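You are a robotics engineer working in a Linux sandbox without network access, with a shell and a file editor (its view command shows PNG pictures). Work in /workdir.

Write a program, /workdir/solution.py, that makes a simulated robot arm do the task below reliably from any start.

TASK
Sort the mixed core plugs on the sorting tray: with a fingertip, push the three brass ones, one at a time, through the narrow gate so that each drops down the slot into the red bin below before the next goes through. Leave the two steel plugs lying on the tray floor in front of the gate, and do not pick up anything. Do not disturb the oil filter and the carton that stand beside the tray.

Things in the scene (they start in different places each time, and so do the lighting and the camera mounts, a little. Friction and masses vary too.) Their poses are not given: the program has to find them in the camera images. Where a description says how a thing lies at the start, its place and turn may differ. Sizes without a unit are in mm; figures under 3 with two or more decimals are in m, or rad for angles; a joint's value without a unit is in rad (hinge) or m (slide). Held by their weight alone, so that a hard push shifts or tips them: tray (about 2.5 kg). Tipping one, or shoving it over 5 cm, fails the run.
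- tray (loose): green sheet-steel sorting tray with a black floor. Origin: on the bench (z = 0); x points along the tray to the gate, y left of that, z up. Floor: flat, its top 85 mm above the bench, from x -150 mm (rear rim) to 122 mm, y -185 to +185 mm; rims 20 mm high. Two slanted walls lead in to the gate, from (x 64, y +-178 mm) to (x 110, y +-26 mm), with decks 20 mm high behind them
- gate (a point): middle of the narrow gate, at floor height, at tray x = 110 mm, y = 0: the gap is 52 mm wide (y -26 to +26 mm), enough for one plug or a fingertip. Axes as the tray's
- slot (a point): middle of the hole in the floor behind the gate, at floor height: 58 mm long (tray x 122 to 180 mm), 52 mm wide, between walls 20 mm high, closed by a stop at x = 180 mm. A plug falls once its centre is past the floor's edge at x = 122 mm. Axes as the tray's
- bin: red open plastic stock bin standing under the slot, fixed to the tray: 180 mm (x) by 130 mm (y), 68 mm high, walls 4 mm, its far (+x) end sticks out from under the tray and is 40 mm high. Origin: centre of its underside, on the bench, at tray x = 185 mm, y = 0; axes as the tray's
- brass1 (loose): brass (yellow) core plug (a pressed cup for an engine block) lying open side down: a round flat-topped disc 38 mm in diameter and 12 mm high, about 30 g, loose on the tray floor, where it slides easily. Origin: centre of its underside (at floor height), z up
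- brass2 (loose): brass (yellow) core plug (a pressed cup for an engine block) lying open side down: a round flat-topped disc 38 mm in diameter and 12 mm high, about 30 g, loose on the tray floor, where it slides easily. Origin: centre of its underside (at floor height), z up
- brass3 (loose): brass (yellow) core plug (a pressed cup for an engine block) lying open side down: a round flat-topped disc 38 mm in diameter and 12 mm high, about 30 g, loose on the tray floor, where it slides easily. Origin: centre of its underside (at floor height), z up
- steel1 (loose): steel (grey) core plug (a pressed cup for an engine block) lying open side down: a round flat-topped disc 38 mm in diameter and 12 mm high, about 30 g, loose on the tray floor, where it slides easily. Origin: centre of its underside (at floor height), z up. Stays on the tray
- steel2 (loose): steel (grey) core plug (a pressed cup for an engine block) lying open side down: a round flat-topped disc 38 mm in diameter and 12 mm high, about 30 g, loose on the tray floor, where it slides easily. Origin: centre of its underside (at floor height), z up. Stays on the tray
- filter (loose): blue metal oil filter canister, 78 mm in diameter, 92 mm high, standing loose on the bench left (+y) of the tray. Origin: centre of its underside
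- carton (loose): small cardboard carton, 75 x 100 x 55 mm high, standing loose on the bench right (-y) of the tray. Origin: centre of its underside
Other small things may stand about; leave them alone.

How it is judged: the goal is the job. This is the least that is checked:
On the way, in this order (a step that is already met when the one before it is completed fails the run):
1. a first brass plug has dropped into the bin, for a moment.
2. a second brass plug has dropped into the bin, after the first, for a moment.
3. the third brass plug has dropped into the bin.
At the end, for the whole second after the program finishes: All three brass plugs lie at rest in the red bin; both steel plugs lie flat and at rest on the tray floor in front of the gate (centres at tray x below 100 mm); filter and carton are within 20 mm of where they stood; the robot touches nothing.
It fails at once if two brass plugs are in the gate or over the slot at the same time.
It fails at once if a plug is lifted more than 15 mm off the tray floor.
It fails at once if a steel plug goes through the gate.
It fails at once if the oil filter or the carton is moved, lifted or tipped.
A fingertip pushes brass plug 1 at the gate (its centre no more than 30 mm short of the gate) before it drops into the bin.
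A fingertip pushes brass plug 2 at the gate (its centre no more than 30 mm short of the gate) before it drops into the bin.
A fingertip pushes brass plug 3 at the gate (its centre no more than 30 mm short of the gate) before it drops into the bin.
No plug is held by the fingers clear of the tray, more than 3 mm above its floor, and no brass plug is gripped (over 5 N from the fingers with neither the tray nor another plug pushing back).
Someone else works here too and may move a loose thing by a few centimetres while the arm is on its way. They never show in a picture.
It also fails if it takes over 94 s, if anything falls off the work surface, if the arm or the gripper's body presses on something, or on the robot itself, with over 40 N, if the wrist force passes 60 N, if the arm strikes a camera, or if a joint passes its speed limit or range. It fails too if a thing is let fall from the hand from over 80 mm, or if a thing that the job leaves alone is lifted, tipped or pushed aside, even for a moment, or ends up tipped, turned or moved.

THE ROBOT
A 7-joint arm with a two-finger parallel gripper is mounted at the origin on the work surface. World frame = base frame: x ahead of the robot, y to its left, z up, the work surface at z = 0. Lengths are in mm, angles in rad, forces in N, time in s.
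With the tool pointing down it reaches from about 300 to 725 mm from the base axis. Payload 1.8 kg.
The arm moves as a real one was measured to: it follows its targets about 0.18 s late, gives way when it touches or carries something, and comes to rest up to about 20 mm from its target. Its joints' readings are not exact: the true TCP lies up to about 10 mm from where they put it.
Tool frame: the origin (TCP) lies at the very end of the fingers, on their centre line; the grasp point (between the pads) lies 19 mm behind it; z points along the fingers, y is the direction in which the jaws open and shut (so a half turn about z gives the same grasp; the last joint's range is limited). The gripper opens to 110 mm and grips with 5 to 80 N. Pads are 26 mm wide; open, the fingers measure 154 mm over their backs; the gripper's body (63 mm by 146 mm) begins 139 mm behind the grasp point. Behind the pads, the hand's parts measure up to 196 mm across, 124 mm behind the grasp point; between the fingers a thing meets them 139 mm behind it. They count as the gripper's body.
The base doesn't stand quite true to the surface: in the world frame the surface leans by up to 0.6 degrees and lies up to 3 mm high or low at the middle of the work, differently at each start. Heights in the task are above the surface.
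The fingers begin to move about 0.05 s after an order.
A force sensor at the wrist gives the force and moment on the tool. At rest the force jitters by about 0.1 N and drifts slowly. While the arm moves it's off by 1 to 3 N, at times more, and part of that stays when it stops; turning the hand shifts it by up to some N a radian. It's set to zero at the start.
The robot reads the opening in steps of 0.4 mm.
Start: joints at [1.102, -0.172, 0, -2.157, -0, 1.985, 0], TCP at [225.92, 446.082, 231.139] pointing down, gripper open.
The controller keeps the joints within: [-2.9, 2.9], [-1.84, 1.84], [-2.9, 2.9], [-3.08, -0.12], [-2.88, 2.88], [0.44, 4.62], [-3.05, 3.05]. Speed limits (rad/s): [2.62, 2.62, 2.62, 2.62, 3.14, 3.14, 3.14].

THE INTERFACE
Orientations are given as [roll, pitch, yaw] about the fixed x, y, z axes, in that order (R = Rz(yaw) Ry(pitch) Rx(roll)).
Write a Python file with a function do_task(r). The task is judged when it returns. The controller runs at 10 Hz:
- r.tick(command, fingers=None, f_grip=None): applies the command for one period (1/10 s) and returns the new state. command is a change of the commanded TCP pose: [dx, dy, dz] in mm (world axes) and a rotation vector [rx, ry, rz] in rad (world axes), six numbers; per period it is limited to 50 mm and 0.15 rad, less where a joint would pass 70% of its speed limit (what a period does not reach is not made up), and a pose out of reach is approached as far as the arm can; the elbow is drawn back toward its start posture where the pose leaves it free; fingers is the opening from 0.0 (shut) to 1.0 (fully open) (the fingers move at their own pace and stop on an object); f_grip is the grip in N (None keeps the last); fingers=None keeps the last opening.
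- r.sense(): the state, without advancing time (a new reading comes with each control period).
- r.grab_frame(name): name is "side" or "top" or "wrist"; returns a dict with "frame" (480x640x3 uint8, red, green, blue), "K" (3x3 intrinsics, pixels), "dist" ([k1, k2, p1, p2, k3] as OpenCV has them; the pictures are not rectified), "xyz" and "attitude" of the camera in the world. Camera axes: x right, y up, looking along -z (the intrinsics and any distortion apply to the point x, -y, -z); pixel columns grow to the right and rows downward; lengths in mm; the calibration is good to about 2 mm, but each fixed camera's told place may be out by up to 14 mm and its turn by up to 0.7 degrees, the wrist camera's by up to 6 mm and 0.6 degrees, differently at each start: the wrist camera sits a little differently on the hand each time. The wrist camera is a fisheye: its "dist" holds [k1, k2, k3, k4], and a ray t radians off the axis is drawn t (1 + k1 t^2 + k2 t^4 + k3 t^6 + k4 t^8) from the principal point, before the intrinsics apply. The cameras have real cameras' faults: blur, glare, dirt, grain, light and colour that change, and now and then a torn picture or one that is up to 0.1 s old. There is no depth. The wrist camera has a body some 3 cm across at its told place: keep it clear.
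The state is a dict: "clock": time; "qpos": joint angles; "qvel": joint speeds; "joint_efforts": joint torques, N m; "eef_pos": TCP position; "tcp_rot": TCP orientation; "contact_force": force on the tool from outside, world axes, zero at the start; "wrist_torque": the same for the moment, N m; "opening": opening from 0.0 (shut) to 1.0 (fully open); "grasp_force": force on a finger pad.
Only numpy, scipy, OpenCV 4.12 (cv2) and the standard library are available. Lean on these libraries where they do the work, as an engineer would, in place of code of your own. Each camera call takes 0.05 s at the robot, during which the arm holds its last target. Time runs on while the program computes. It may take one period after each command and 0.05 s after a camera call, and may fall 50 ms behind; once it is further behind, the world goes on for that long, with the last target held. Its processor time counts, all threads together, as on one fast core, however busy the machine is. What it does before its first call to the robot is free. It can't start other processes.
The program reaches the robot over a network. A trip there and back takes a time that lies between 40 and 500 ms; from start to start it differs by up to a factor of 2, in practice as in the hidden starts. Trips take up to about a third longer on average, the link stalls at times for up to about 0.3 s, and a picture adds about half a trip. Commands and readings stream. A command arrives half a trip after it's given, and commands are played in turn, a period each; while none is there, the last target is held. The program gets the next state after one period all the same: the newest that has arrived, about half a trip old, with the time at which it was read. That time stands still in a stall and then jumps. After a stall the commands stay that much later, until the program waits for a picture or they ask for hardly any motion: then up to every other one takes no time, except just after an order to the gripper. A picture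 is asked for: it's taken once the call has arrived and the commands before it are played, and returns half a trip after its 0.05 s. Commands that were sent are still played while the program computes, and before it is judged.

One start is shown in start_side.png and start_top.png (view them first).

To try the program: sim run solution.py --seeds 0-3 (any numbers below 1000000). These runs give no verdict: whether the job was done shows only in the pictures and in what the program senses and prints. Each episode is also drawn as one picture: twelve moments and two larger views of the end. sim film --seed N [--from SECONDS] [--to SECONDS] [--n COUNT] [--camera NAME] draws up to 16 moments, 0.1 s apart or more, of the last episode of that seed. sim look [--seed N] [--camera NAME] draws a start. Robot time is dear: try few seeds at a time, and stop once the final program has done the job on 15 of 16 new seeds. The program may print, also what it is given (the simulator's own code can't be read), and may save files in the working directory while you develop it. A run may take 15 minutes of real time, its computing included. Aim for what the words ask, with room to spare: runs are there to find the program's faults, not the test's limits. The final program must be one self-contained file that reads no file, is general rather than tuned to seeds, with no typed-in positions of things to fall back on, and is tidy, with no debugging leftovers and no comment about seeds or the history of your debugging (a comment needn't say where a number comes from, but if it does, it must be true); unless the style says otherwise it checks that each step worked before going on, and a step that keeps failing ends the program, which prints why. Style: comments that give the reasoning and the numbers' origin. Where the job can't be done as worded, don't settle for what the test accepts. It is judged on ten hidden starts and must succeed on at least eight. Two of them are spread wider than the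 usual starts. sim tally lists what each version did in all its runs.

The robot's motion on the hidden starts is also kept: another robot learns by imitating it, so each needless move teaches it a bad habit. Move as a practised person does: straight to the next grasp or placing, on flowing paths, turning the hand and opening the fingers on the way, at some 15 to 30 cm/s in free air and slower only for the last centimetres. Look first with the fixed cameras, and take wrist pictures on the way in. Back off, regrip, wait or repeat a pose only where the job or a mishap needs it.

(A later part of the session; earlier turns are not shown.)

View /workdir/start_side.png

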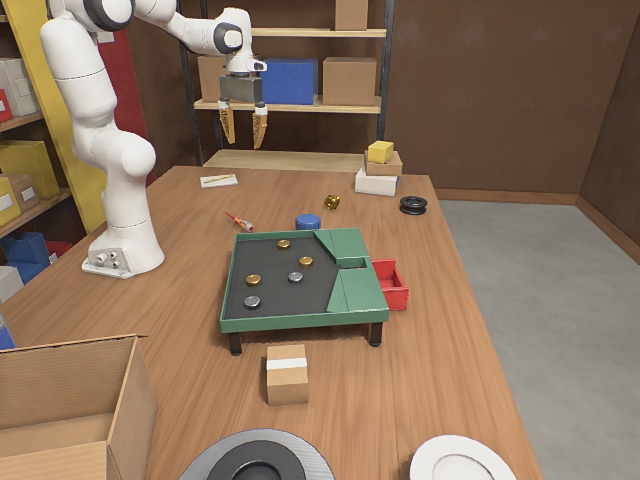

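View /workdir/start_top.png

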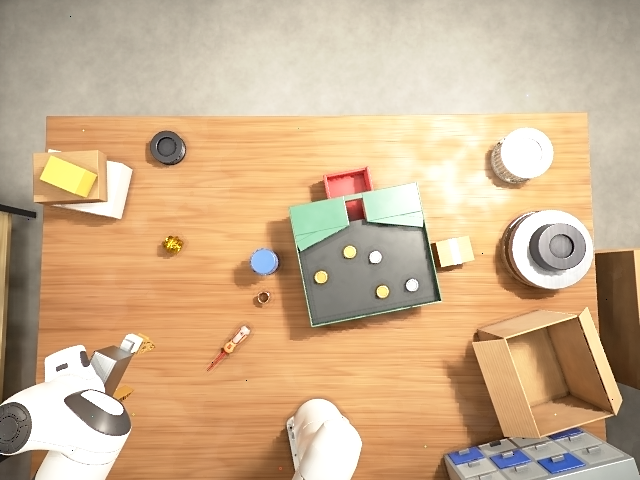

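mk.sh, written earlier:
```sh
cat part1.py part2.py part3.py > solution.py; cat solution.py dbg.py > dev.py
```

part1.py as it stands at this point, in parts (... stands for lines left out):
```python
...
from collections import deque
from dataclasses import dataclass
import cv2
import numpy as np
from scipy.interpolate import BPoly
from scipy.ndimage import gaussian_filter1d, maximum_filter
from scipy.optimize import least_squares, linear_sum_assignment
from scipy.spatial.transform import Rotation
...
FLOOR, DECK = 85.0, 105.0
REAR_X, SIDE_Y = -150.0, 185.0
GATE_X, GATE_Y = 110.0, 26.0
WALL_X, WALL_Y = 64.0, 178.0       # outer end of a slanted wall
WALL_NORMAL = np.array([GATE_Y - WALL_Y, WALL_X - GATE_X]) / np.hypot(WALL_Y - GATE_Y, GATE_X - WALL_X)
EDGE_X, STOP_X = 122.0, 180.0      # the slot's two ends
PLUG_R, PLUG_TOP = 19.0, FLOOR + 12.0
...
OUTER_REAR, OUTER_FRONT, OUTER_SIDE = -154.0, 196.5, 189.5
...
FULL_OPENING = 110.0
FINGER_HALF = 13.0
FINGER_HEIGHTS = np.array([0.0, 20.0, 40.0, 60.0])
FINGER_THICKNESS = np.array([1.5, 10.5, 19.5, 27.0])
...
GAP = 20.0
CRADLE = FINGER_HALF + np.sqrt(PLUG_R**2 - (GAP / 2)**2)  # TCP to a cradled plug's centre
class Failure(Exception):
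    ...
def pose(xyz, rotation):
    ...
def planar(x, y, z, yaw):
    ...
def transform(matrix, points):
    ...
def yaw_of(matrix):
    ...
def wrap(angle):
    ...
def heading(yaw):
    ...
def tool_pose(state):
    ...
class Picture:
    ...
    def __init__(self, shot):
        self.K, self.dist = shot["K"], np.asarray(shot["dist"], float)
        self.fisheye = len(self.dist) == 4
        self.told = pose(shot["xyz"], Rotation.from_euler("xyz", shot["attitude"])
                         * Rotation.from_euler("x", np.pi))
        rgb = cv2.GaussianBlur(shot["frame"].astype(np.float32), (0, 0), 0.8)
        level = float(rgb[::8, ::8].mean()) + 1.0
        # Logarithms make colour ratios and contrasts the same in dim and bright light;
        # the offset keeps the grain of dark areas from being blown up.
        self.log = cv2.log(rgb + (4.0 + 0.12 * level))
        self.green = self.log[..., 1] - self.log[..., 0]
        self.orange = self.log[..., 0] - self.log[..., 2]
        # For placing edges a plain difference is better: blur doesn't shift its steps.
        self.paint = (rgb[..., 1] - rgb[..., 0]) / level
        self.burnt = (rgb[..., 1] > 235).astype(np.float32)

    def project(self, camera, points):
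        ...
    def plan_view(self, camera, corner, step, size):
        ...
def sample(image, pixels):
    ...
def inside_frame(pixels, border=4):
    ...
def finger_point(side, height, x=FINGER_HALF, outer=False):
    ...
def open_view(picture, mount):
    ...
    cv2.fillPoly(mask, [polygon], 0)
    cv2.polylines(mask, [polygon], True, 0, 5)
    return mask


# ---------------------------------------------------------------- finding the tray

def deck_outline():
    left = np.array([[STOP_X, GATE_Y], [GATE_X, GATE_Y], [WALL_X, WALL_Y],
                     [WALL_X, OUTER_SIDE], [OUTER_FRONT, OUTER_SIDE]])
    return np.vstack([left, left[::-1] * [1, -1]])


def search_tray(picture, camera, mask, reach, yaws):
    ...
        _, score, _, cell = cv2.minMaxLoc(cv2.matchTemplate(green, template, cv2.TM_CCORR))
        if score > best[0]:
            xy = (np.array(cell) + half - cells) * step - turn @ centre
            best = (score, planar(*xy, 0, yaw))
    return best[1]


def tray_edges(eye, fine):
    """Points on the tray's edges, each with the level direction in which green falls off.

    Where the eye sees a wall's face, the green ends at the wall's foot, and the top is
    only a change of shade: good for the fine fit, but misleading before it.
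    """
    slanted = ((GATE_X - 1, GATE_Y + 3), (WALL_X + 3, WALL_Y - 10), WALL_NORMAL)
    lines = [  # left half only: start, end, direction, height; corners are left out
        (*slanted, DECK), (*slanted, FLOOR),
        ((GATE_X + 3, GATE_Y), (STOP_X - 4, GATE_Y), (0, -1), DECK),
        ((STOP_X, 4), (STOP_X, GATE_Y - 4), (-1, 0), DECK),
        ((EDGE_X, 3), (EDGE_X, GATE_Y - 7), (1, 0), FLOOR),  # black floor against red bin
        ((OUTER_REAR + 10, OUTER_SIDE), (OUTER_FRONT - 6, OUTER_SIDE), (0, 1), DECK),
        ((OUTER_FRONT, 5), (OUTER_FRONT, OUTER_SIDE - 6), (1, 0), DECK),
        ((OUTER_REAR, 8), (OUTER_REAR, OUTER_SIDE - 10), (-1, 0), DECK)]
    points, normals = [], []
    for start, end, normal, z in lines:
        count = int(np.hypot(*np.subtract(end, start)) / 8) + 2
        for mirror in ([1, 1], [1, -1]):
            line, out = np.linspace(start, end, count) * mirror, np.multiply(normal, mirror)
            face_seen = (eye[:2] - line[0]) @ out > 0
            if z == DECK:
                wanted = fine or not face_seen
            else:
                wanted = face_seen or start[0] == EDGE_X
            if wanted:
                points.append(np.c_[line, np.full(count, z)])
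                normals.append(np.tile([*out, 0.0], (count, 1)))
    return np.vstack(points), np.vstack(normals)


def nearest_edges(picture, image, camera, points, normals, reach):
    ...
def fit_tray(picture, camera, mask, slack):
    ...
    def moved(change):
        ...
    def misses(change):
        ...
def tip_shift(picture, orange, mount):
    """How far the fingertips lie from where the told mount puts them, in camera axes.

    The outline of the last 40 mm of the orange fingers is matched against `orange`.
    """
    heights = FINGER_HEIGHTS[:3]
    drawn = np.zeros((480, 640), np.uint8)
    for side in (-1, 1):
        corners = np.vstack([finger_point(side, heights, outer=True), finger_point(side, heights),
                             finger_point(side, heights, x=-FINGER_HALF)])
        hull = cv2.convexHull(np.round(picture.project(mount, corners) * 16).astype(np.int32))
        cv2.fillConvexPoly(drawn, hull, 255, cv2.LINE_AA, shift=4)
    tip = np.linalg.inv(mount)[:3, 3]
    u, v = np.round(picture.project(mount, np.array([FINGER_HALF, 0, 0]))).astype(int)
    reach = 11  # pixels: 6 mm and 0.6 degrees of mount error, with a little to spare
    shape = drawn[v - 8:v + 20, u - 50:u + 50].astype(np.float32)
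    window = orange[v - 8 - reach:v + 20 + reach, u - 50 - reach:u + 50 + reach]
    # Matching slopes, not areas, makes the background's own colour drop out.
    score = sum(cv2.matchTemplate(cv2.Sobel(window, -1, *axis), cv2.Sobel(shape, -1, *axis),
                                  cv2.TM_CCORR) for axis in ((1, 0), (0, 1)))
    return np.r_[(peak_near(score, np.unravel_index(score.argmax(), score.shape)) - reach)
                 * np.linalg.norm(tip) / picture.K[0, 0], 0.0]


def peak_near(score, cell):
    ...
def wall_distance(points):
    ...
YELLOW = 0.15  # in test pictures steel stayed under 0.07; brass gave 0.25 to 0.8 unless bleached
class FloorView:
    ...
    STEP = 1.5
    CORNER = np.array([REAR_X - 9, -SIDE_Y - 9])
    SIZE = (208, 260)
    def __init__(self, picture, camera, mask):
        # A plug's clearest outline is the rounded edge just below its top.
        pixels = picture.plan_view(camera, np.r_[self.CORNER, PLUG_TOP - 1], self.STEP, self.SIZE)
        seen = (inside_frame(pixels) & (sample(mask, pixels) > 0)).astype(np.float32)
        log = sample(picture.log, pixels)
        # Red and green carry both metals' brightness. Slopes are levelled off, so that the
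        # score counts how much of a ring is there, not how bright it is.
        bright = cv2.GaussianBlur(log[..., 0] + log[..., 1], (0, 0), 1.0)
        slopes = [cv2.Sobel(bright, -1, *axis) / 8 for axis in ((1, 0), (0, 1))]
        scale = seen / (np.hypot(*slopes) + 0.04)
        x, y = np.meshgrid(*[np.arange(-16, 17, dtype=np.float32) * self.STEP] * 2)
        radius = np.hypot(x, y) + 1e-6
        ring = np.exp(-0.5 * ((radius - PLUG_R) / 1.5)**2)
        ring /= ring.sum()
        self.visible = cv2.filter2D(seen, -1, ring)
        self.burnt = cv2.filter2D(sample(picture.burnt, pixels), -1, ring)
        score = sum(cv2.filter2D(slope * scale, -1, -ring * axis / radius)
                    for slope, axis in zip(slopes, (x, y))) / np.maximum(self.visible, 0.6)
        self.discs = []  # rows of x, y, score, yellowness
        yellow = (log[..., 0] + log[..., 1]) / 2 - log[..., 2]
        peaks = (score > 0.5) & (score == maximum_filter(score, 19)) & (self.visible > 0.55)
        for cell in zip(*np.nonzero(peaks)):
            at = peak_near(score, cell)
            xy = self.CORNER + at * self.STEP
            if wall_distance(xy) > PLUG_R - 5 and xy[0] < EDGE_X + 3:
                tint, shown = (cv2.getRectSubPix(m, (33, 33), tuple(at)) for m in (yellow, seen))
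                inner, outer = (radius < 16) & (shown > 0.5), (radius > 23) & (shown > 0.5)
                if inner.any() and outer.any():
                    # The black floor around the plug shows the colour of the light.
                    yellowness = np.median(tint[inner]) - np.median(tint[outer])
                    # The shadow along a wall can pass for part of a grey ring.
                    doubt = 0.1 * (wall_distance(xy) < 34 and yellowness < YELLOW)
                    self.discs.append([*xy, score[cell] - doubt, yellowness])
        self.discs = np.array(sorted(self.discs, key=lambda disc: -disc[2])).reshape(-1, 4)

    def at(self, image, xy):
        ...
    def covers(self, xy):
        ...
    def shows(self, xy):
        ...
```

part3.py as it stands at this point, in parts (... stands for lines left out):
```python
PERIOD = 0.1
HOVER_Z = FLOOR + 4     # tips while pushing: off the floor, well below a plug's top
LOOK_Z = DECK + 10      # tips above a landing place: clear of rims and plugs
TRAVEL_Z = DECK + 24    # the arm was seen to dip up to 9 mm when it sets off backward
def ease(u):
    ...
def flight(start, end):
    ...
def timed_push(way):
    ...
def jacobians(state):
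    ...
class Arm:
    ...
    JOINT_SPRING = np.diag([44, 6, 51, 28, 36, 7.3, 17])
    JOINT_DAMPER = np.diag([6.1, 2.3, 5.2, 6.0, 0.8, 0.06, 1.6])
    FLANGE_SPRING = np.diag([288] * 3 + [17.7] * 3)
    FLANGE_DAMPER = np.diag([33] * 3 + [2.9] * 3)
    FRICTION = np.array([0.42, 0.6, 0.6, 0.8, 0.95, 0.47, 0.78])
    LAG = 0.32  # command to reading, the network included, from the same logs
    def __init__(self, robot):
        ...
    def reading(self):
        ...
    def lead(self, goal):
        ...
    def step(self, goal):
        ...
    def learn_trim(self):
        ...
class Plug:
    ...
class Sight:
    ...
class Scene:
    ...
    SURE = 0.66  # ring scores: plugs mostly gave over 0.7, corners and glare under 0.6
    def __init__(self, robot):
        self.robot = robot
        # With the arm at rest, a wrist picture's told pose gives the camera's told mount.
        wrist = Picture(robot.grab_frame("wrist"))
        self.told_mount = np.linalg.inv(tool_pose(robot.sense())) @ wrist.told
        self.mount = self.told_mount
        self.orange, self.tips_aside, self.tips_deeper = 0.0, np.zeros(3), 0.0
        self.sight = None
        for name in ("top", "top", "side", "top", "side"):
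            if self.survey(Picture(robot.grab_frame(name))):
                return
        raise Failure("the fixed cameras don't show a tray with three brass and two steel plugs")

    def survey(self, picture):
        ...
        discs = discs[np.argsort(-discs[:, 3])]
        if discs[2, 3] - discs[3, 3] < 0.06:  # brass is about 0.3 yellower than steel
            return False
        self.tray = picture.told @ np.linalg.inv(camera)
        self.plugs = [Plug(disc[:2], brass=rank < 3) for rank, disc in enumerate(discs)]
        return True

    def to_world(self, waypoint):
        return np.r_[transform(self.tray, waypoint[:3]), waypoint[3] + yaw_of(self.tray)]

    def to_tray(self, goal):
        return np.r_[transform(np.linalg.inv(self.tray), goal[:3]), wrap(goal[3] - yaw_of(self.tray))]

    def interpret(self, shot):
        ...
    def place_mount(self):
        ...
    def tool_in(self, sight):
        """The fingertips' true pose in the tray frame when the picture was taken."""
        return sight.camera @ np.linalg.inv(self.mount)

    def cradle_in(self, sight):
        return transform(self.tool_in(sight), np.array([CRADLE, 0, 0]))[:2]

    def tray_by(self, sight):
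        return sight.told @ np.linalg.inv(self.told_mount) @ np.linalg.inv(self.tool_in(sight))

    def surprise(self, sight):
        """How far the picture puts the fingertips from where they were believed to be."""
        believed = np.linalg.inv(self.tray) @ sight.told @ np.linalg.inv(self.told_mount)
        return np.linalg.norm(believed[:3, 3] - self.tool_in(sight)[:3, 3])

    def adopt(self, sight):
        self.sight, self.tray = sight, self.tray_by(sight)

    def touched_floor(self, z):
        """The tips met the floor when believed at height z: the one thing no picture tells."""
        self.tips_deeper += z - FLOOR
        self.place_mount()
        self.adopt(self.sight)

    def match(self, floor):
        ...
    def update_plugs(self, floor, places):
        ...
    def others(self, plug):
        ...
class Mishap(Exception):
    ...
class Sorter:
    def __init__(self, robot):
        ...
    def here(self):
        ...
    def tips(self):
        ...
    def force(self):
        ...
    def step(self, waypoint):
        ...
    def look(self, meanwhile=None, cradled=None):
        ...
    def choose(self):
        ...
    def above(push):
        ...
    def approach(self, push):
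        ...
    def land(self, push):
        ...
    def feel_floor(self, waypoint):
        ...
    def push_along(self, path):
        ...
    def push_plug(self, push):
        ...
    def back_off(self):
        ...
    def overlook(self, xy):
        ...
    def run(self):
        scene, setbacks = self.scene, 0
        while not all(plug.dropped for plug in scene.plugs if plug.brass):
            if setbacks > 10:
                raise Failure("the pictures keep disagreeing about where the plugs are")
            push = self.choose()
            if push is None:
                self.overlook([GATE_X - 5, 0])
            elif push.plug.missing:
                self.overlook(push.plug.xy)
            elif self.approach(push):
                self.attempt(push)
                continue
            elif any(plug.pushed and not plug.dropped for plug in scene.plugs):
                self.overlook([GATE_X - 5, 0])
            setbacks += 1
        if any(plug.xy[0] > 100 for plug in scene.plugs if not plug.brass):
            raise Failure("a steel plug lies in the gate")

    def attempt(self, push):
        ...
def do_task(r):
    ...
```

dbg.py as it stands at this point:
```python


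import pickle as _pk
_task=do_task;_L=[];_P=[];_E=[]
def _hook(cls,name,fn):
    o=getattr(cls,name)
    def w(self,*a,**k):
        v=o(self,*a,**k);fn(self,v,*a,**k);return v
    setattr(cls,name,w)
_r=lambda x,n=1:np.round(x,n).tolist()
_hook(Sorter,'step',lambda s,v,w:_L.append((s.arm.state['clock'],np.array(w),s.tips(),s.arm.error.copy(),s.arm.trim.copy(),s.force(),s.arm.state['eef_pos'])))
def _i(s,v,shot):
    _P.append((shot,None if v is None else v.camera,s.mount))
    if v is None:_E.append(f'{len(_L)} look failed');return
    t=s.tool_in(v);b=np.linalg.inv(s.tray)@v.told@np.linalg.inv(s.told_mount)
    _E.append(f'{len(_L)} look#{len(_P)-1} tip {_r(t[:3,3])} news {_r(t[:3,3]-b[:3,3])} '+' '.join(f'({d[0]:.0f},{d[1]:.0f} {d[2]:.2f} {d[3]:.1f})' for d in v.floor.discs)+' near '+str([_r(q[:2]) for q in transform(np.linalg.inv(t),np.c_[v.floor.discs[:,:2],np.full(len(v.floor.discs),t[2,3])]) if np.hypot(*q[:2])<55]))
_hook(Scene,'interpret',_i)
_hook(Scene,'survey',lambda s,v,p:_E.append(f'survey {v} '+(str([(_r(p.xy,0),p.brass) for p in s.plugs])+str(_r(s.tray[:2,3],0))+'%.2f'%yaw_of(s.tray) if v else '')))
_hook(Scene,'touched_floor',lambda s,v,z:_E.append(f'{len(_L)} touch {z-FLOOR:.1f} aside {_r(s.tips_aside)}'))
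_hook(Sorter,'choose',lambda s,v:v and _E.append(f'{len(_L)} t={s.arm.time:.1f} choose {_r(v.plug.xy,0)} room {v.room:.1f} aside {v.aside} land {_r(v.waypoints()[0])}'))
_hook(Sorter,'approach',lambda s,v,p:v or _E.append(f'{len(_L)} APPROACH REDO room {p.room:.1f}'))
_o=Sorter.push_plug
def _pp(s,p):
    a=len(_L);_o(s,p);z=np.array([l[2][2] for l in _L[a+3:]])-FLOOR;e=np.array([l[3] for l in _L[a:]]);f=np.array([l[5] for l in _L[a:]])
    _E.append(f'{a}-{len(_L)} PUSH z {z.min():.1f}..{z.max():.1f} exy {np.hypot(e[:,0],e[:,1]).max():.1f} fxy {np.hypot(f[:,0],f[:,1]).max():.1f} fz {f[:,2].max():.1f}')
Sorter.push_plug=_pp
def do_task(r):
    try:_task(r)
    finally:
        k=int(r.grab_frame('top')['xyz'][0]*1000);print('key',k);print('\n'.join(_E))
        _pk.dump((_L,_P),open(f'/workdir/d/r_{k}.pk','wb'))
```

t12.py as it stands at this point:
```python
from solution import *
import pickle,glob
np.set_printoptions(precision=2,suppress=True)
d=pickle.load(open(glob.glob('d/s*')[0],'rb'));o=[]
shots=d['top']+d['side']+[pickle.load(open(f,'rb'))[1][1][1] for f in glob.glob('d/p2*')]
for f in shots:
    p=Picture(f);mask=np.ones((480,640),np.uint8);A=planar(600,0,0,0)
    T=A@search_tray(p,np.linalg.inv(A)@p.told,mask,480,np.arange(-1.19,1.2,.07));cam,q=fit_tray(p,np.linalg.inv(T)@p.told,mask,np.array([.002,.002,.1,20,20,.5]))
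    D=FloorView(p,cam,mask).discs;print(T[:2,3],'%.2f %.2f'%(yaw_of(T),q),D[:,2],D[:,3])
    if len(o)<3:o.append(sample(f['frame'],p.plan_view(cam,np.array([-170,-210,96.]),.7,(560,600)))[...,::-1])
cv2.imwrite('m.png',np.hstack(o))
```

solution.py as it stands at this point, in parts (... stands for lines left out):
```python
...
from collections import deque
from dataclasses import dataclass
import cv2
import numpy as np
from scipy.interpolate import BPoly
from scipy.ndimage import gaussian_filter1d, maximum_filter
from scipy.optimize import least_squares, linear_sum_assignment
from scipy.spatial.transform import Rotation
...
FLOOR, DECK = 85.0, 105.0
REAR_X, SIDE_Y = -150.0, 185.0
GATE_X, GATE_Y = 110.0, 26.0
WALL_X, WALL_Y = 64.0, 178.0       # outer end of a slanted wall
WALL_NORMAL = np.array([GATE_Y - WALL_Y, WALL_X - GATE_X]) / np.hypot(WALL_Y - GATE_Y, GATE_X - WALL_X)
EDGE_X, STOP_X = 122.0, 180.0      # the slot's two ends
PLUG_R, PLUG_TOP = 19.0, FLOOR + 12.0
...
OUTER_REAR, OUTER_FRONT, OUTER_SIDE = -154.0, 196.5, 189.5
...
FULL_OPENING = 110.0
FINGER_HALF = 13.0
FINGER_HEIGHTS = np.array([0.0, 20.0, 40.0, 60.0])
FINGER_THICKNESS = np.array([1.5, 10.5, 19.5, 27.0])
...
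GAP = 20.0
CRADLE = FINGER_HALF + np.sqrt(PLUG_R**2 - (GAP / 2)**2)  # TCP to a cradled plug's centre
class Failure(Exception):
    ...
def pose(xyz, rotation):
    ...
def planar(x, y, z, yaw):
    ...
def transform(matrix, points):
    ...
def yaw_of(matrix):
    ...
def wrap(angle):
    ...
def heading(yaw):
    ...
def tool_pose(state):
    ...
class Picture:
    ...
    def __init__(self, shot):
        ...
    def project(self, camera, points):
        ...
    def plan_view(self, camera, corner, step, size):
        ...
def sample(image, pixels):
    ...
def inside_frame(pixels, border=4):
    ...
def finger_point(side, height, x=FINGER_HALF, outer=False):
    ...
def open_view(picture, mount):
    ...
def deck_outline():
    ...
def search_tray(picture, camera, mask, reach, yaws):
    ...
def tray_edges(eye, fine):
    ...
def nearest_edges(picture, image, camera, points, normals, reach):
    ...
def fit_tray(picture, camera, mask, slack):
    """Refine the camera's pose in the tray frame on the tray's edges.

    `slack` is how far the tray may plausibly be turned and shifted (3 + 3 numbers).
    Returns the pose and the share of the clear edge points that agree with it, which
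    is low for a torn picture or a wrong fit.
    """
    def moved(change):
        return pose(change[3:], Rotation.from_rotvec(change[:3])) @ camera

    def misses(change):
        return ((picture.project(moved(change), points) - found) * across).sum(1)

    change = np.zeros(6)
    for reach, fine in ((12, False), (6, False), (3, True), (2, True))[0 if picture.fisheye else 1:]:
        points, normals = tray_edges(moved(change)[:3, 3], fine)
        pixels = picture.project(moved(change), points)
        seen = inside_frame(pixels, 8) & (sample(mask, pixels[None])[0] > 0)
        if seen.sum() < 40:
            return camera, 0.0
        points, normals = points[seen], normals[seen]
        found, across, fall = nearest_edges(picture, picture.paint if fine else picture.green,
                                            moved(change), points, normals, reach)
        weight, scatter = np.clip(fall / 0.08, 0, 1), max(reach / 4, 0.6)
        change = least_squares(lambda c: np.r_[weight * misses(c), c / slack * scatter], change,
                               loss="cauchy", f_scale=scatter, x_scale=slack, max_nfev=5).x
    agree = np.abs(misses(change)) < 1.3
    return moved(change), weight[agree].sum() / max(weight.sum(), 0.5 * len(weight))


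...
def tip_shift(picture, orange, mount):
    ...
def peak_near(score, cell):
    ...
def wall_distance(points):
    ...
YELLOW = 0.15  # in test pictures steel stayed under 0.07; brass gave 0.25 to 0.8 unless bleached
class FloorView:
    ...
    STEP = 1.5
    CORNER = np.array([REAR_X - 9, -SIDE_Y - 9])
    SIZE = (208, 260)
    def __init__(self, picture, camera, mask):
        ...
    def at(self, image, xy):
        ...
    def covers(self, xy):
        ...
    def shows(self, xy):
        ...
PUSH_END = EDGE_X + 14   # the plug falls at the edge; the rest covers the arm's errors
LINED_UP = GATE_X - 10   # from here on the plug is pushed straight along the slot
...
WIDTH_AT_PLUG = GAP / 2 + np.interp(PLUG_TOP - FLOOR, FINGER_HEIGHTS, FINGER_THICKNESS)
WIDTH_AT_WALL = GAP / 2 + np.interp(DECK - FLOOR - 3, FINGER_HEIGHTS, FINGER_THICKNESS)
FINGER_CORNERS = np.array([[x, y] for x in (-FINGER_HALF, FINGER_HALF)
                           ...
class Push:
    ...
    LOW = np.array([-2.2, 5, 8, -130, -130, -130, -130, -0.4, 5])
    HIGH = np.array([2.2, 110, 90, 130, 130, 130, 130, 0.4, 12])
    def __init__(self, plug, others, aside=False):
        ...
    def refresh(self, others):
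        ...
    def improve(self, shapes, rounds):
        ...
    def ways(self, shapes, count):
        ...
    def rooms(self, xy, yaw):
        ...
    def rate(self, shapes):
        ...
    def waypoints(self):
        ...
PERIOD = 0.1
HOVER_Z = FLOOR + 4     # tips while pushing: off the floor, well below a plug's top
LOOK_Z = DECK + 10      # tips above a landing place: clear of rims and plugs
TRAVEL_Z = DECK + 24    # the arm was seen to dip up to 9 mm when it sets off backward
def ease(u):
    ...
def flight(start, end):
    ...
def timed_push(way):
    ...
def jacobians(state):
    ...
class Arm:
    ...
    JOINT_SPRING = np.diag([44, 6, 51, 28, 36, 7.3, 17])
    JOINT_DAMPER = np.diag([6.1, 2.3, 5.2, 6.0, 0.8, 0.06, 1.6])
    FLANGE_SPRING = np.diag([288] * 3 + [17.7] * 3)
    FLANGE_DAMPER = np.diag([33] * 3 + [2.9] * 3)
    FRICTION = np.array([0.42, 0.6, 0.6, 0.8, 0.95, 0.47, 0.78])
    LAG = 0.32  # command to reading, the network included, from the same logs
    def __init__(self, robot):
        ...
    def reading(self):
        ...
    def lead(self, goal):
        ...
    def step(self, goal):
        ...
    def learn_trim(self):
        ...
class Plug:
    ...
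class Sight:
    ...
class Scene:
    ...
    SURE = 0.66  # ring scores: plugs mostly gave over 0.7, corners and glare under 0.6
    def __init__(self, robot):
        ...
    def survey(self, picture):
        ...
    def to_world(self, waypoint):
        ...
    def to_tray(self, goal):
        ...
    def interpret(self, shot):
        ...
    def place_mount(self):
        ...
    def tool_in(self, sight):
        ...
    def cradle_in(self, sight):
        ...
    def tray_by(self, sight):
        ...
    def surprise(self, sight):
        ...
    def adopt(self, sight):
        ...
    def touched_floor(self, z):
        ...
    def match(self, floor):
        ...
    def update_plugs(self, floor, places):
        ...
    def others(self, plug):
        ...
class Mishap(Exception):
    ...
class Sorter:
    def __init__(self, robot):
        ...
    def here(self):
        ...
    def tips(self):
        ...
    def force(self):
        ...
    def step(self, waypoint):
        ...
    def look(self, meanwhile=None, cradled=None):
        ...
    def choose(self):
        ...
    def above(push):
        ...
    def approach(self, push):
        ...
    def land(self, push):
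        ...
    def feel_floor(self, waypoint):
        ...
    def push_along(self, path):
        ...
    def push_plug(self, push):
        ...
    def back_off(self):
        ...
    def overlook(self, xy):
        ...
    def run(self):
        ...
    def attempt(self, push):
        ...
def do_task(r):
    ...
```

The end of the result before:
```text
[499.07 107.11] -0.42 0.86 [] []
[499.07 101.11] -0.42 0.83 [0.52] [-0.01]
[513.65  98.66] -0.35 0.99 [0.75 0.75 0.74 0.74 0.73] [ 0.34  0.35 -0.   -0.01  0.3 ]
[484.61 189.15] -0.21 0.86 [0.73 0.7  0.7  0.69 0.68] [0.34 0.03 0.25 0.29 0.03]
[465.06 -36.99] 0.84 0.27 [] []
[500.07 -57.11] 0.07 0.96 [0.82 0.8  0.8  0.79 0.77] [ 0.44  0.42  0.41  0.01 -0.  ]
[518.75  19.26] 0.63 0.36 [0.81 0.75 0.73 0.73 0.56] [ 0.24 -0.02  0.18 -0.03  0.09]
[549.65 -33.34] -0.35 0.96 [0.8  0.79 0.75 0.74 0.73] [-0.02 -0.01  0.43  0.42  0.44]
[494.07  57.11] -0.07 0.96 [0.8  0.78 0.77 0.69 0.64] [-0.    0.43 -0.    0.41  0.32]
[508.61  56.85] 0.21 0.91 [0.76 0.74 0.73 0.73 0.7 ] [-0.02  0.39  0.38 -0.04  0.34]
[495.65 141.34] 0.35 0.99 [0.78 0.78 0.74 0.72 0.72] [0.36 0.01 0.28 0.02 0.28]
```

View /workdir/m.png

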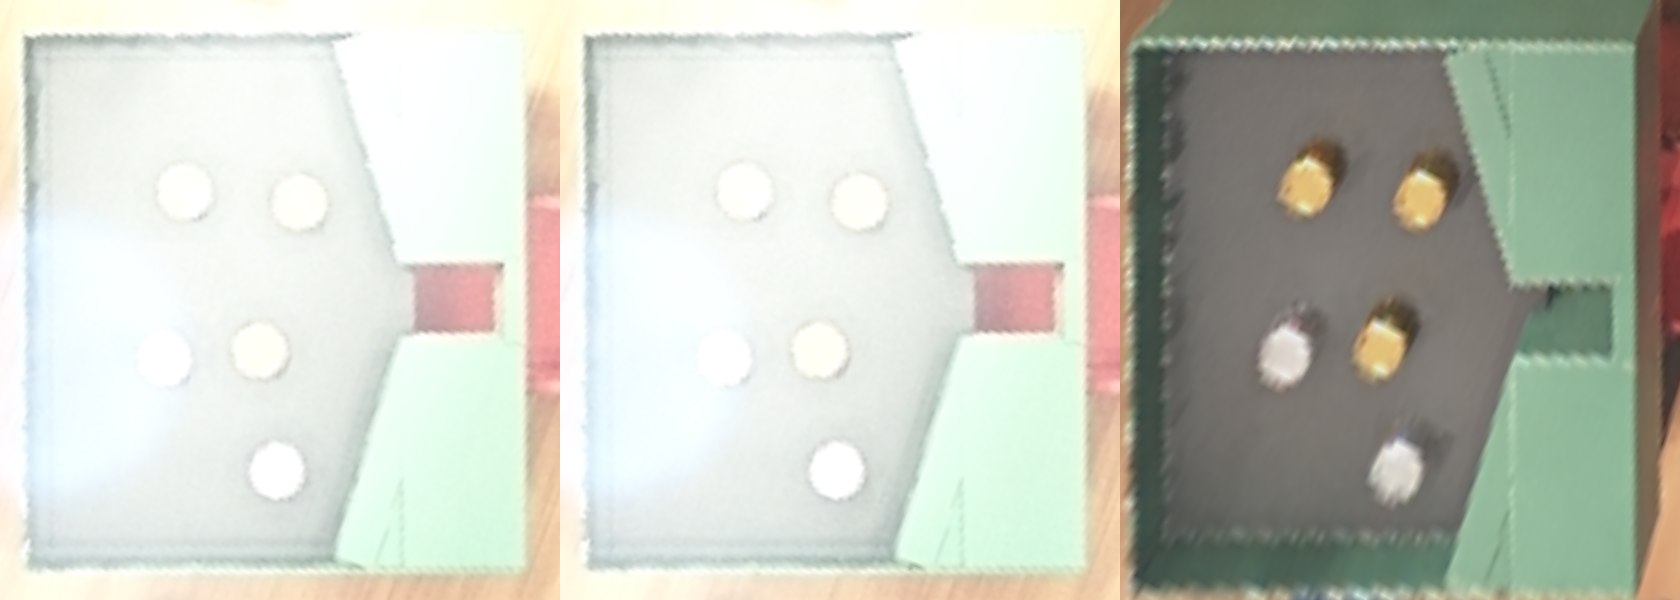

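```bash
cd /workdir; cat > t13.py <<'E'
import solution as S,pickle,glob,numpy as np,cv2,time
from solution import *
out=[];t=0
for fn in sorted(glob.glob('d/r_*')):
    for shot,cam,mount in pickle.load(open(fn,'rb'))[1]:
        if cam is None:continue
        for veil in (0,.6):
            sh=dict(shot);sh['frame']=(shot['frame']*(1-veil*.6)+255*veil).clip(0,255).astype(np.uint8)
            t0=time.process_time();p=Picture(sh);m=open_view(p,mount);c0=planar(5,-4,3,.02)@cam;c,q=fit_tray(p,c0,m,np.array([.03,.03,.1,20,20,10]));D=FloorView(p,c,m).discs;t+=time.process_time()-t0
            S_=search_tray(p,cam,m,200,np.arange(-.3,.31,.05));e=np.linalg.norm(transform(S_,np.array([130.,0,0]))-[130,0,0])
            out.append([veil,q,np.linalg.norm((c@np.linalg.inv(mount)-cam@np.linalg.inv(mount))[:3,3]),(D[:,2]>.66).sum(),((D[:,2]<.66)&(D[:,2]>.55)).sum(),e,np.linalg.norm(tip_shift(p,p.orange,mount))])
O=np.array(out);np.set_printoptions(precision=2,suppress=True)
for v in (0,.6):
    o=O[O[:,0]==v];print(v,len(o),'q',np.percentile(o[:,1],[0,2,10,50]),'err',np.percentile(o[:,2],[50,90,98,100]),o[:,3:5].sum(0),'search',np.percentile(o[:,5],[50,90,100]),'tip',np.percentile(o[:,6],[50,90,100]))
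print(t/len(O))
E
export OMP_NUM_THREADS=1; python3 t13.py
python3 - <<'E'
def rep(a,b):
    global s
    assert a in s,a
    s=s.replace(a,b)
s=open('part1.py').read()
rep('''        level = float(''','''        self.burnt = (rgb[..., 1] > 235).astype(np.float32)
        # Glare lays a smooth veil over the picture. The darkest spot of each neighbourhood
        # shows how thick it is there; most of that is taken off.
        darkest = cv2.erode(cv2.resize(rgb, (160, 120), interpolation=cv2.INTER_AREA).min(2),
                            np.ones((35, 35), np.uint8))
        rgb = np.maximum(rgb - 0.8 * cv2.resize(cv2.blur(darkest, (35, 35)), (640, 480))[..., None], 0)
        level = float(''')
rep("level\n        self.burnt = (rgb[..., 1] > 235).astype(np.float32)\n","level\n")
open('part1.py','w').write(s)
E
sh mk.sh; python3 t13.py; python3 t12.py
python3 - <<'E'
from solution import *
import pickle,glob
o=[]
for k in (1,3):
    f=pickle.load(open(glob.glob('d/p2*')[k],'rb'))[1][1][1];p=Picture(f);px=p.plan_view(p.told,np.array([100,-500,105.]),2,(500,500))
    o+=[sample(f['frame'],px)[...,::-1],cv2.cvtColor((sample(p.green,px)*400+128).clip(0,255).astype(np.uint8),cv2.COLOR_GRAY2BGR)]
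cv2.imwrite('m.png',np.hstack(o))
E
```

View /workdir/m.png

```text
0 111 q [0.67 0.75 0.8  0.88] err [0.12 0.33 1.37 2.83] [333.   6.] search [ 7.35 10.25 16.25] tip [0.5  1.44 3.18]
0.6 111 q [0.54 0.64 0.74 0.88] err [1.83 4.19 5.02 7.17] [ 30. 161.] search [169.43 278.82 378.17] tip [0.84 1.8  8.33]
0.05241591282432422
0 111 q [0.65 0.73 0.78 0.88] err [0.17 0.64 2.09 7.27] [335.   7.] search [ 7.35 10.25 40.25] tip [0.59 1.84 3.37]
0.6 111 q [0.67 0.69 0.75 0.84] err [2.15 4.59 5.42 6.23] [249.  34.] search [ 10.25 244.82 345.01] tip [0.77 1.7  8.1 ]
0.06476112904054053
[503.59  83.08] 1.19 0.67 [] []
[495.65  92.66] -0.35 0.82 [0.68 0.52] [-0.01  0.03]
[519.65 104.66] -0.35 0.97 [0.8  0.8  0.79 0.79 0.78] [ 0.44  0.46 -0.01 -0.03  0.38]
[484.61 189.15] -0.21 0.87 [0.77 0.74 0.74 0.73 0.73] [0.42 0.03 0.3  0.36 0.03]
[465.06 -36.99] 0.84 0.31 [] []
[500.07 -57.11] 0.07 0.95 [0.84 0.82 0.82 0.81 0.8 ] [ 0.5   0.47  0.47  0.   -0.02]
[518.75  19.26] 0.63 0.26 [0.82 0.77 0.76 0.75] [ 0.26 -0.02  0.19 -0.03]
[549.65 -33.34] -0.35 0.96 [0.83 0.82 0.79 0.78 0.77] [-0.05 -0.03  0.54  0.52  0.56]
[494.07  57.11] -0.07 0.95 [0.82 0.8  0.8  0.73 0.68] [-0.01  0.51 -0.01  0.51  0.41]
[508.61  56.85] 0.21 0.91 [0.81 0.78 0.78 0.78 0.76] [-0.02  0.51 -0.06  0.5   0.45]
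[495.65 141.34] 0.35 0.98 [0.82 0.82 0.79 0.77 0.77] [0.45 0.01 0.35 0.35 0.02]
```

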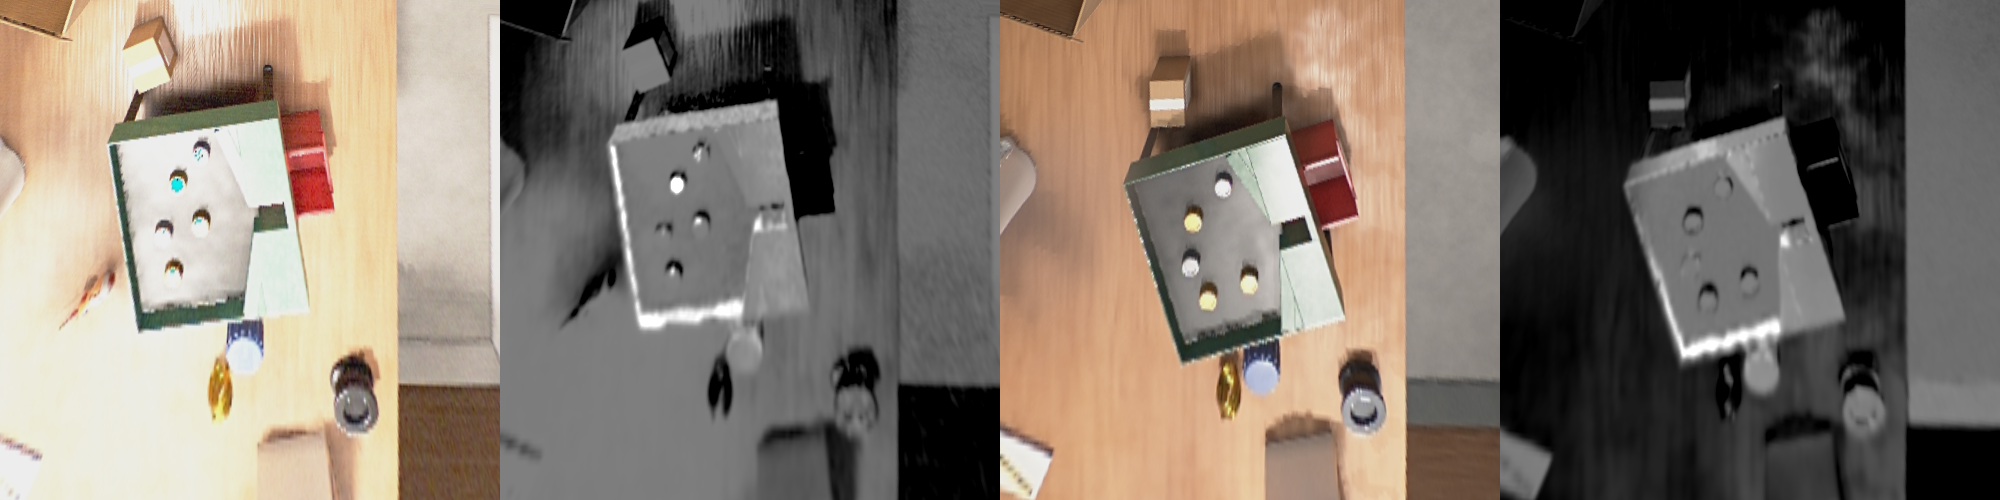

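```bash
cd /workdir; python3 - <<'E'
def rep(a,b):
    global s
    assert a in s,a
    s=s.replace(a,b)
s=open('part1.py').read()
a=s.index("def deck_outline");b=s.index("def tray_edges")
s=s[:a]+'''def slopes_of(image, blur):
    image = cv2.GaussianBlur(image, (0, 0), blur)
    return np.dstack([cv2.Sobel(image, -1, *axis) / 8 for axis in ((1, 0), (0, 1))])


def levelled(slopes, faint):
    """Slopes cut to about unit size, so that a match counts outline, not contrast."""
    return slopes / (np.linalg.norm(slopes, axis=2, keepdims=True) + np.float32(faint))


def search_tray(picture, camera, mask, reach, yaws):
    """Coarse place of the tray within `reach` of the origin of the camera's frame.

    Greenness rises from the wood to the black floor and again to the decks. The outlines
    of tray and decks are matched against its slopes in a plan view at deck height.
    """
    step, half = 7.0, 39  # the template's 550 mm hold the tray at any turn
    cells = half + int(reach / step)
    pixels = picture.plan_view(camera, np.array([-cells * step, -cells * step, DECK]),
                               step, (2 * cells + 1,) * 2)
    seen = cv2.erode(np.uint8(inside_frame(pixels) & (sample(mask, pixels) > 0)), np.ones((3, 3)))
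    slopes = levelled(slopes_of(sample(picture.green, pixels), 0.8), 0.02) * seen[..., None]
    deck = [[STOP_X, GATE_Y], [GATE_X, GATE_Y], [WALL_X, WALL_Y], [WALL_X, OUTER_SIDE],
            [OUTER_FRONT, OUTER_SIDE]]
    whole = [[OUTER_REAR, OUTER_SIDE], [OUTER_FRONT, OUTER_SIDE]]
    centre = np.array([(OUTER_REAR + OUTER_FRONT) / 2, 0.0])
    best = (-np.inf, None)
    for yaw in yaws:
        turn = planar(0, 0, 0, yaw)[:2, :2]
        template = np.zeros((2 * half + 1,) * 2, np.float32)
        for shade, left in ((1.0, whole), (2.0, deck)):
            outline = np.vstack([left, np.multiply(left[::-1], [1, -1])])
            corners = np.round(((outline - centre) @ turn.T / step + half) * 16).astype(np.int32)
            cv2.fillPoly(template, [corners], shade, shift=4)
        scores = cv2.matchTemplate(slopes, slopes_of(template, 0.8), cv2.TM_CCORR)
        _, score, _, cell = cv2.minMaxLoc(scores)
        if score > best[0]:
            xy = (np.array(cell) + half - cells) * step - turn @ centre
            best = (score, planar(*xy, 0, yaw))
    return best[1]


'''+s[b:]
a=s.index("    score = sum(cv2.matchTemplate(cv2.Sobel(window");b=s.index("    return np.r_[(peak_near")
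s=s[:a]+"    score = cv2.matchTemplate(slopes_of(window, 0.3), slopes_of(shape, 0.3), cv2.TM_CCORR)\n"+s[b:]
a=s.index("        # Red and green carry");b=s.index("        x, y = np.meshgrid")
s=s[:a]+'''        # Red and green carry both metals' brightness.
        slopes = levelled(slopes_of(log[..., 0] + log[..., 1], 1.0), 0.04) * seen[..., None]
'''+s[b:]
rep('''        score = sum(cv2.filter2D(slope * scale, -1, -ring * axis / radius)
                    for slope, axis in zip(slopes, (x, y))) / np.maximum(self.visible, 0.6)
''','''        # The score is the share of a plug-sized ring on which brightness falls outward.
        score = sum(cv2.filter2D(slope, -1, -ring * axis / radius)
                    for slope, axis in zip(cv2.split(slopes), (x, y))) / np.maximum(self.visible, 0.6)
''')
open('part1.py','w').write(s)

s=open('part3.py').read()
a=s.index("        self.sight = None\n");b=s.index("    def to_world")
s=s[:a]+'''        self.sight, self.tray, self.plugs = None, None, []
        self.twist = 0.0
        for name in ("top", "side", "top", "side"):  # glare can blind either
            self.survey(Picture(robot.grab_frame(name)))
            if self.plugs:
                break
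        if self.tray is None:
            raise Failure("the fixed cameras don't show the tray")
        self.surveyed_yaw = yaw_of(self.tray)

    def survey(self, picture):
        """Find the tray, and the plugs on it, in a fixed camera's picture."""
        mask = np.ones((480, 640), np.uint8)
        ahead = planar(550, 0, 0, 0)  # the search covers the arm's reach in front of it
        tray = ahead @ search_tray(picture, np.linalg.inv(ahead) @ picture.told, mask, 400,
                                   np.arange(-1.2, 1.21, 0.06))
        # The tray stands level on the bench; only its place and turn are open.
        camera, agreement = fit_tray(picture, np.linalg.inv(tray) @ picture.told, mask,
                                     np.array([0.002, 0.002, 0.1, 20, 20, 0.5]))
        if agreement > 0.7:
            self.tray = picture.told @ np.linalg.inv(camera)
            self.take_stock(FloorView(picture, camera, mask))

    def take_stock(self, floor):
        """List the plugs if all five show, three of them clearly yellower than the rest."""
        discs = floor.discs[:5]
        if len(discs) == 5 and discs[4, 2] > 0.58:
            discs = discs[np.argsort(-discs[:, 3])]
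            if discs[2, 3] - discs[3, 3] > 0.08:
                self.plugs = [Plug(disc[:2], brass=rank < 3) for rank, disc in enumerate(discs)]

'''+s[b:]
a=s.index("    def tray_by");b=s.index("    def surprise")
s=s[:a]+'''    def tray_by(self, sight):
        """The tray's pose that puts the read TCP where the picture shows the tips.

        The hand is turned and tilted a little more than the readings say, which would skew
        the tray about the tips. In logged moves the floor sloped about 0.6 times as much as
        the pictures had it; the twist comes from comparing with the fixed camera.
        """
        read, seen = sight.told @ np.linalg.inv(self.told_mount), self.tool_in(sight)
        angles = Rotation.from_matrix(read[:3, :3] @ seen[:3, :3].T).as_euler("xyz")
        rotation = Rotation.from_euler("xyz", angles * [0.6, 0.6, 1] + [0, 0, self.twist])
        return pose(read[:3, 3] - rotation.apply(seen[:3, 3]), rotation)

'''+s[b:]
rep('''        self.tips_deeper += z - FLOOR
''','''        self.tips_deeper += z - FLOOR
        twist = wrap(self.surveyed_yaw - yaw_of(self.tray))
        if abs(twist) < 0.05:  # more than that, and someone has turned the tray
            self.twist = twist
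''')
rep('''        scene, setbacks = self.scene, 0
''','''        scene, setbacks = self.scene, 0
        for y in (0, -60, 60):  # if glare hid plugs from the fixed cameras, look from close by
            if not scene.plugs:
                self.overlook([REAR_X, y])
                scene.take_stock(scene.sight.floor)
        if not scene.plugs:
            raise Failure("no camera shows three brass and two steel plugs")
''')
open('part3.py','w').write(s)
s=open('dbg.py').read()
rep("f'survey {v} '","f'survey '");rep("if v else '')))\n_hook(Scene,'touched","if s.tray is not None else '')))\n_hook(Scene,'touched");rep("aside {_r(s.tips_aside)}","aside {_r(s.tips_aside)} twist {s.twist:.3f}")
open('dbg.py','w').write(s)
E
sh mk.sh; export OMP_NUM_THREADS=1; sed -i 's/A=planar(600/A=planar(550/; s/mask,480,np.arange(-1.19,1.2,.07)/mask,400,np.arange(-1.2,1.21,.06)/' t12.py; echo 'print(O[(O[:,0]==0)&((O[:,2]>1.5)|(O[:,5]>15)|(O[:,1]<.72))])' >> t13.py; python3 t13.py; time python3 t12.py
```

```text
0 111 q [0.65 0.73 0.78 0.88] err [0.17 0.64 2.09 7.27] [335.   7.] search [ 0.25  7.25 14.25] tip [0.59 1.83 3.37]
0.6 111 q [0.67 0.69 0.75 0.84] err [2.15 4.59 5.42 6.23] [249.  34.] search [  7.25  14.25 147.3 ] tip [0.76 1.7  8.1 ]
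0.06141238877927931
[[0.   0.7  0.13 3.   0.   7.25 0.42]
 [0.   0.83 1.69 5.   0.   7.25 0.48]
 [0.   0.82 7.27 4.   0.   7.25 0.17]
 [0.   0.73 2.11 4.   0.   7.25 0.53]
 [0.   0.72 4.76 4.   0.   7.25 0.44]
 [0.   0.75 2.   2.   1.   7.25 2.11]
 [0.   0.65 0.34 0.   0.   0.25 1.32]]
[502.11  98.49] -0.36 0.83 [0.66] [-0.01]
[502.11  98.49] -0.36 0.83 [0.68 0.51] [-0.01  0.03]
[516.11  84.49] -0.36 0.98 [0.8  0.8  0.79 0.79 0.77] [ 0.44  0.46 -0.01 -0.03  0.38]
[487.09 178.8 ] -0.18 0.88 [0.77 0.74 0.74 0.73 0.73] [0.41 0.03 0.3  0.36 0.03]
[487.09 -66.2 ] -0.18 0.91 [] []
[507.9  -72.54] 0.12 0.91 [0.84 0.82 0.82 0.81 0.79] [ 0.49  0.47  0.47  0.01 -0.02]
[537.11 -13.51] -0.36 0.91 [0.83 0.77 0.76 0.75 0.69] [ 0.26 -0.02  0.18 -0.03  0.1 ]
[551.11 -41.51] -0.36 0.96 [0.83 0.82 0.79 0.78 0.77] [-0.05 -0.03  0.54  0.52  0.55]
[493.79  50.27] -0.06 0.94 [0.82 0.81 0.8  0.73 0.68] [-0.01  0.51 -0.01  0.51  0.41]
[508.09  59.2 ] 0.18 0.91 [0.81 0.79 0.78 0.78 0.76] [-0.02  0.51 -0.06  0.5   0.45]
[495.11 139.51] 0.36 0.98 [0.82 0.82 0.79 0.77 0.77] [0.44 0.01 0.35 0.35 0.02]

real	0m3.106s
user	0m2.911s
sys	0m0.172s
```

```bash
cd /workdir; cat > t14.py <<'E'
import pickle,glob,sys
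src=open('solution.py').read()
import numpy as np,cv2
np.set_printoptions(precision=2,suppress=True)
R=[x for fn in sorted(glob.glob('d/r_*')) for x in pickle.load(open(fn,'rb'))[1] if x[1] is not None]
for name,reps in dict(base=[],noveil=[('- 0.8 * cv2','- 0.0 * cv2')],nfev=[('max_nfev=5','max_nfev=9')],stage=[('(6, False), (3, True)','(7, False), (4, False), (3, True)')],wide=[('(3, True), (2, True)','(4, True), (2, True)')]).items():
    s=src
    for a,b in reps:assert a in s;s=s.replace(a,b)
    G={'__name__':'__main__'};exec(s,G);rng=np.random.default_rng(0);E=[];o=[]
    for i,(shot,cam,mount) in enumerate(R):
        p=G['Picture'](shot);m=G['open_view'](p,mount)
        for k in range(3):
            c,q=G['fit_tray'](p,G['planar'](*rng.normal(0,4,3),rng.normal(0,.015))@cam,m,np.array([.03,.03,.1,20,20,10]));e=(c@np.linalg.inv(mount)-cam@np.linalg.inv(mount))[:3,3];E.append(np.linalg.norm(e))
            if E[-1]>3:
                print(name,i,e,q)
                im=(shot['frame'][...,::-1]*(255/np.percentile(shot['frame'],97))).clip(0,255).astype(np.uint8).copy()
                for u in p.project(c,G['tray_edges'](c[:3,3],True)[0]):cv2.circle(im,tuple(np.round(u).astype(int).tolist()),1,(255,0,255),-1)
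                o.append(im)
    print(name,np.percentile(E,[50,90,98,100]))
    if name=='base' and o:cv2.imwrite('m.png',np.hstack(o[:3]))
E
python3 t14.py
```

View /workdir/m.png

```text
base 34 [-3.73  3.39 -5.42] 0.8192002
base 67 [ 2.89 -2.63  3.2 ] 0.7448209
base 67 [ 3.34 -2.83  3.99] 0.7523583
base 67 [ 2.88 -2.53  3.36] 0.73727125
base 84 [-3.08 -0.07 -0.05] 0.7227516
base [0.16 0.51 2.55 7.41]
noveil 34 [-3.81  3.49 -5.36] 0.82342815
noveil 34 [-3.76  3.58 -5.26] 0.81927335
noveil [0.11 0.43 1.51 7.45]
nfev 67 [ 3.22 -2.79  3.73] 0.74590015
nfev 67 [ 2.99 -2.62  3.57] 0.74633366
nfev 67 [ 3.11 -2.74  3.7 ] 0.75197136
nfev [0.13 0.42 1.79 5.66]
stage 25 [ 1.92 -0.61  2.52] 0.8439722
stage 34 [-3.59  2.97 -5.27] 0.8233684
stage 67 [ 3.12 -3.01  3.52] 0.7330864
stage 67 [ 2.92 -2.73  3.41] 0.7690788
stage 67 [ 2.93 -2.74  3.56] 0.73443574
stage [0.17 0.54 2.39 7.03]
wide 25 [-3.15 -2.67 -1.21] 0.7819562
wide 25 [-3.47 -2.88 -0.59] 0.79235446
wide 67 [ 2.55 -2.28  2.97] 0.75916594
wide 67 [ 3.04 -2.75  3.61] 0.7475144
wide 67 [ 2.88 -2.58  3.53] 0.74282104
wide [0.17 0.58 2.01 5.46]
```

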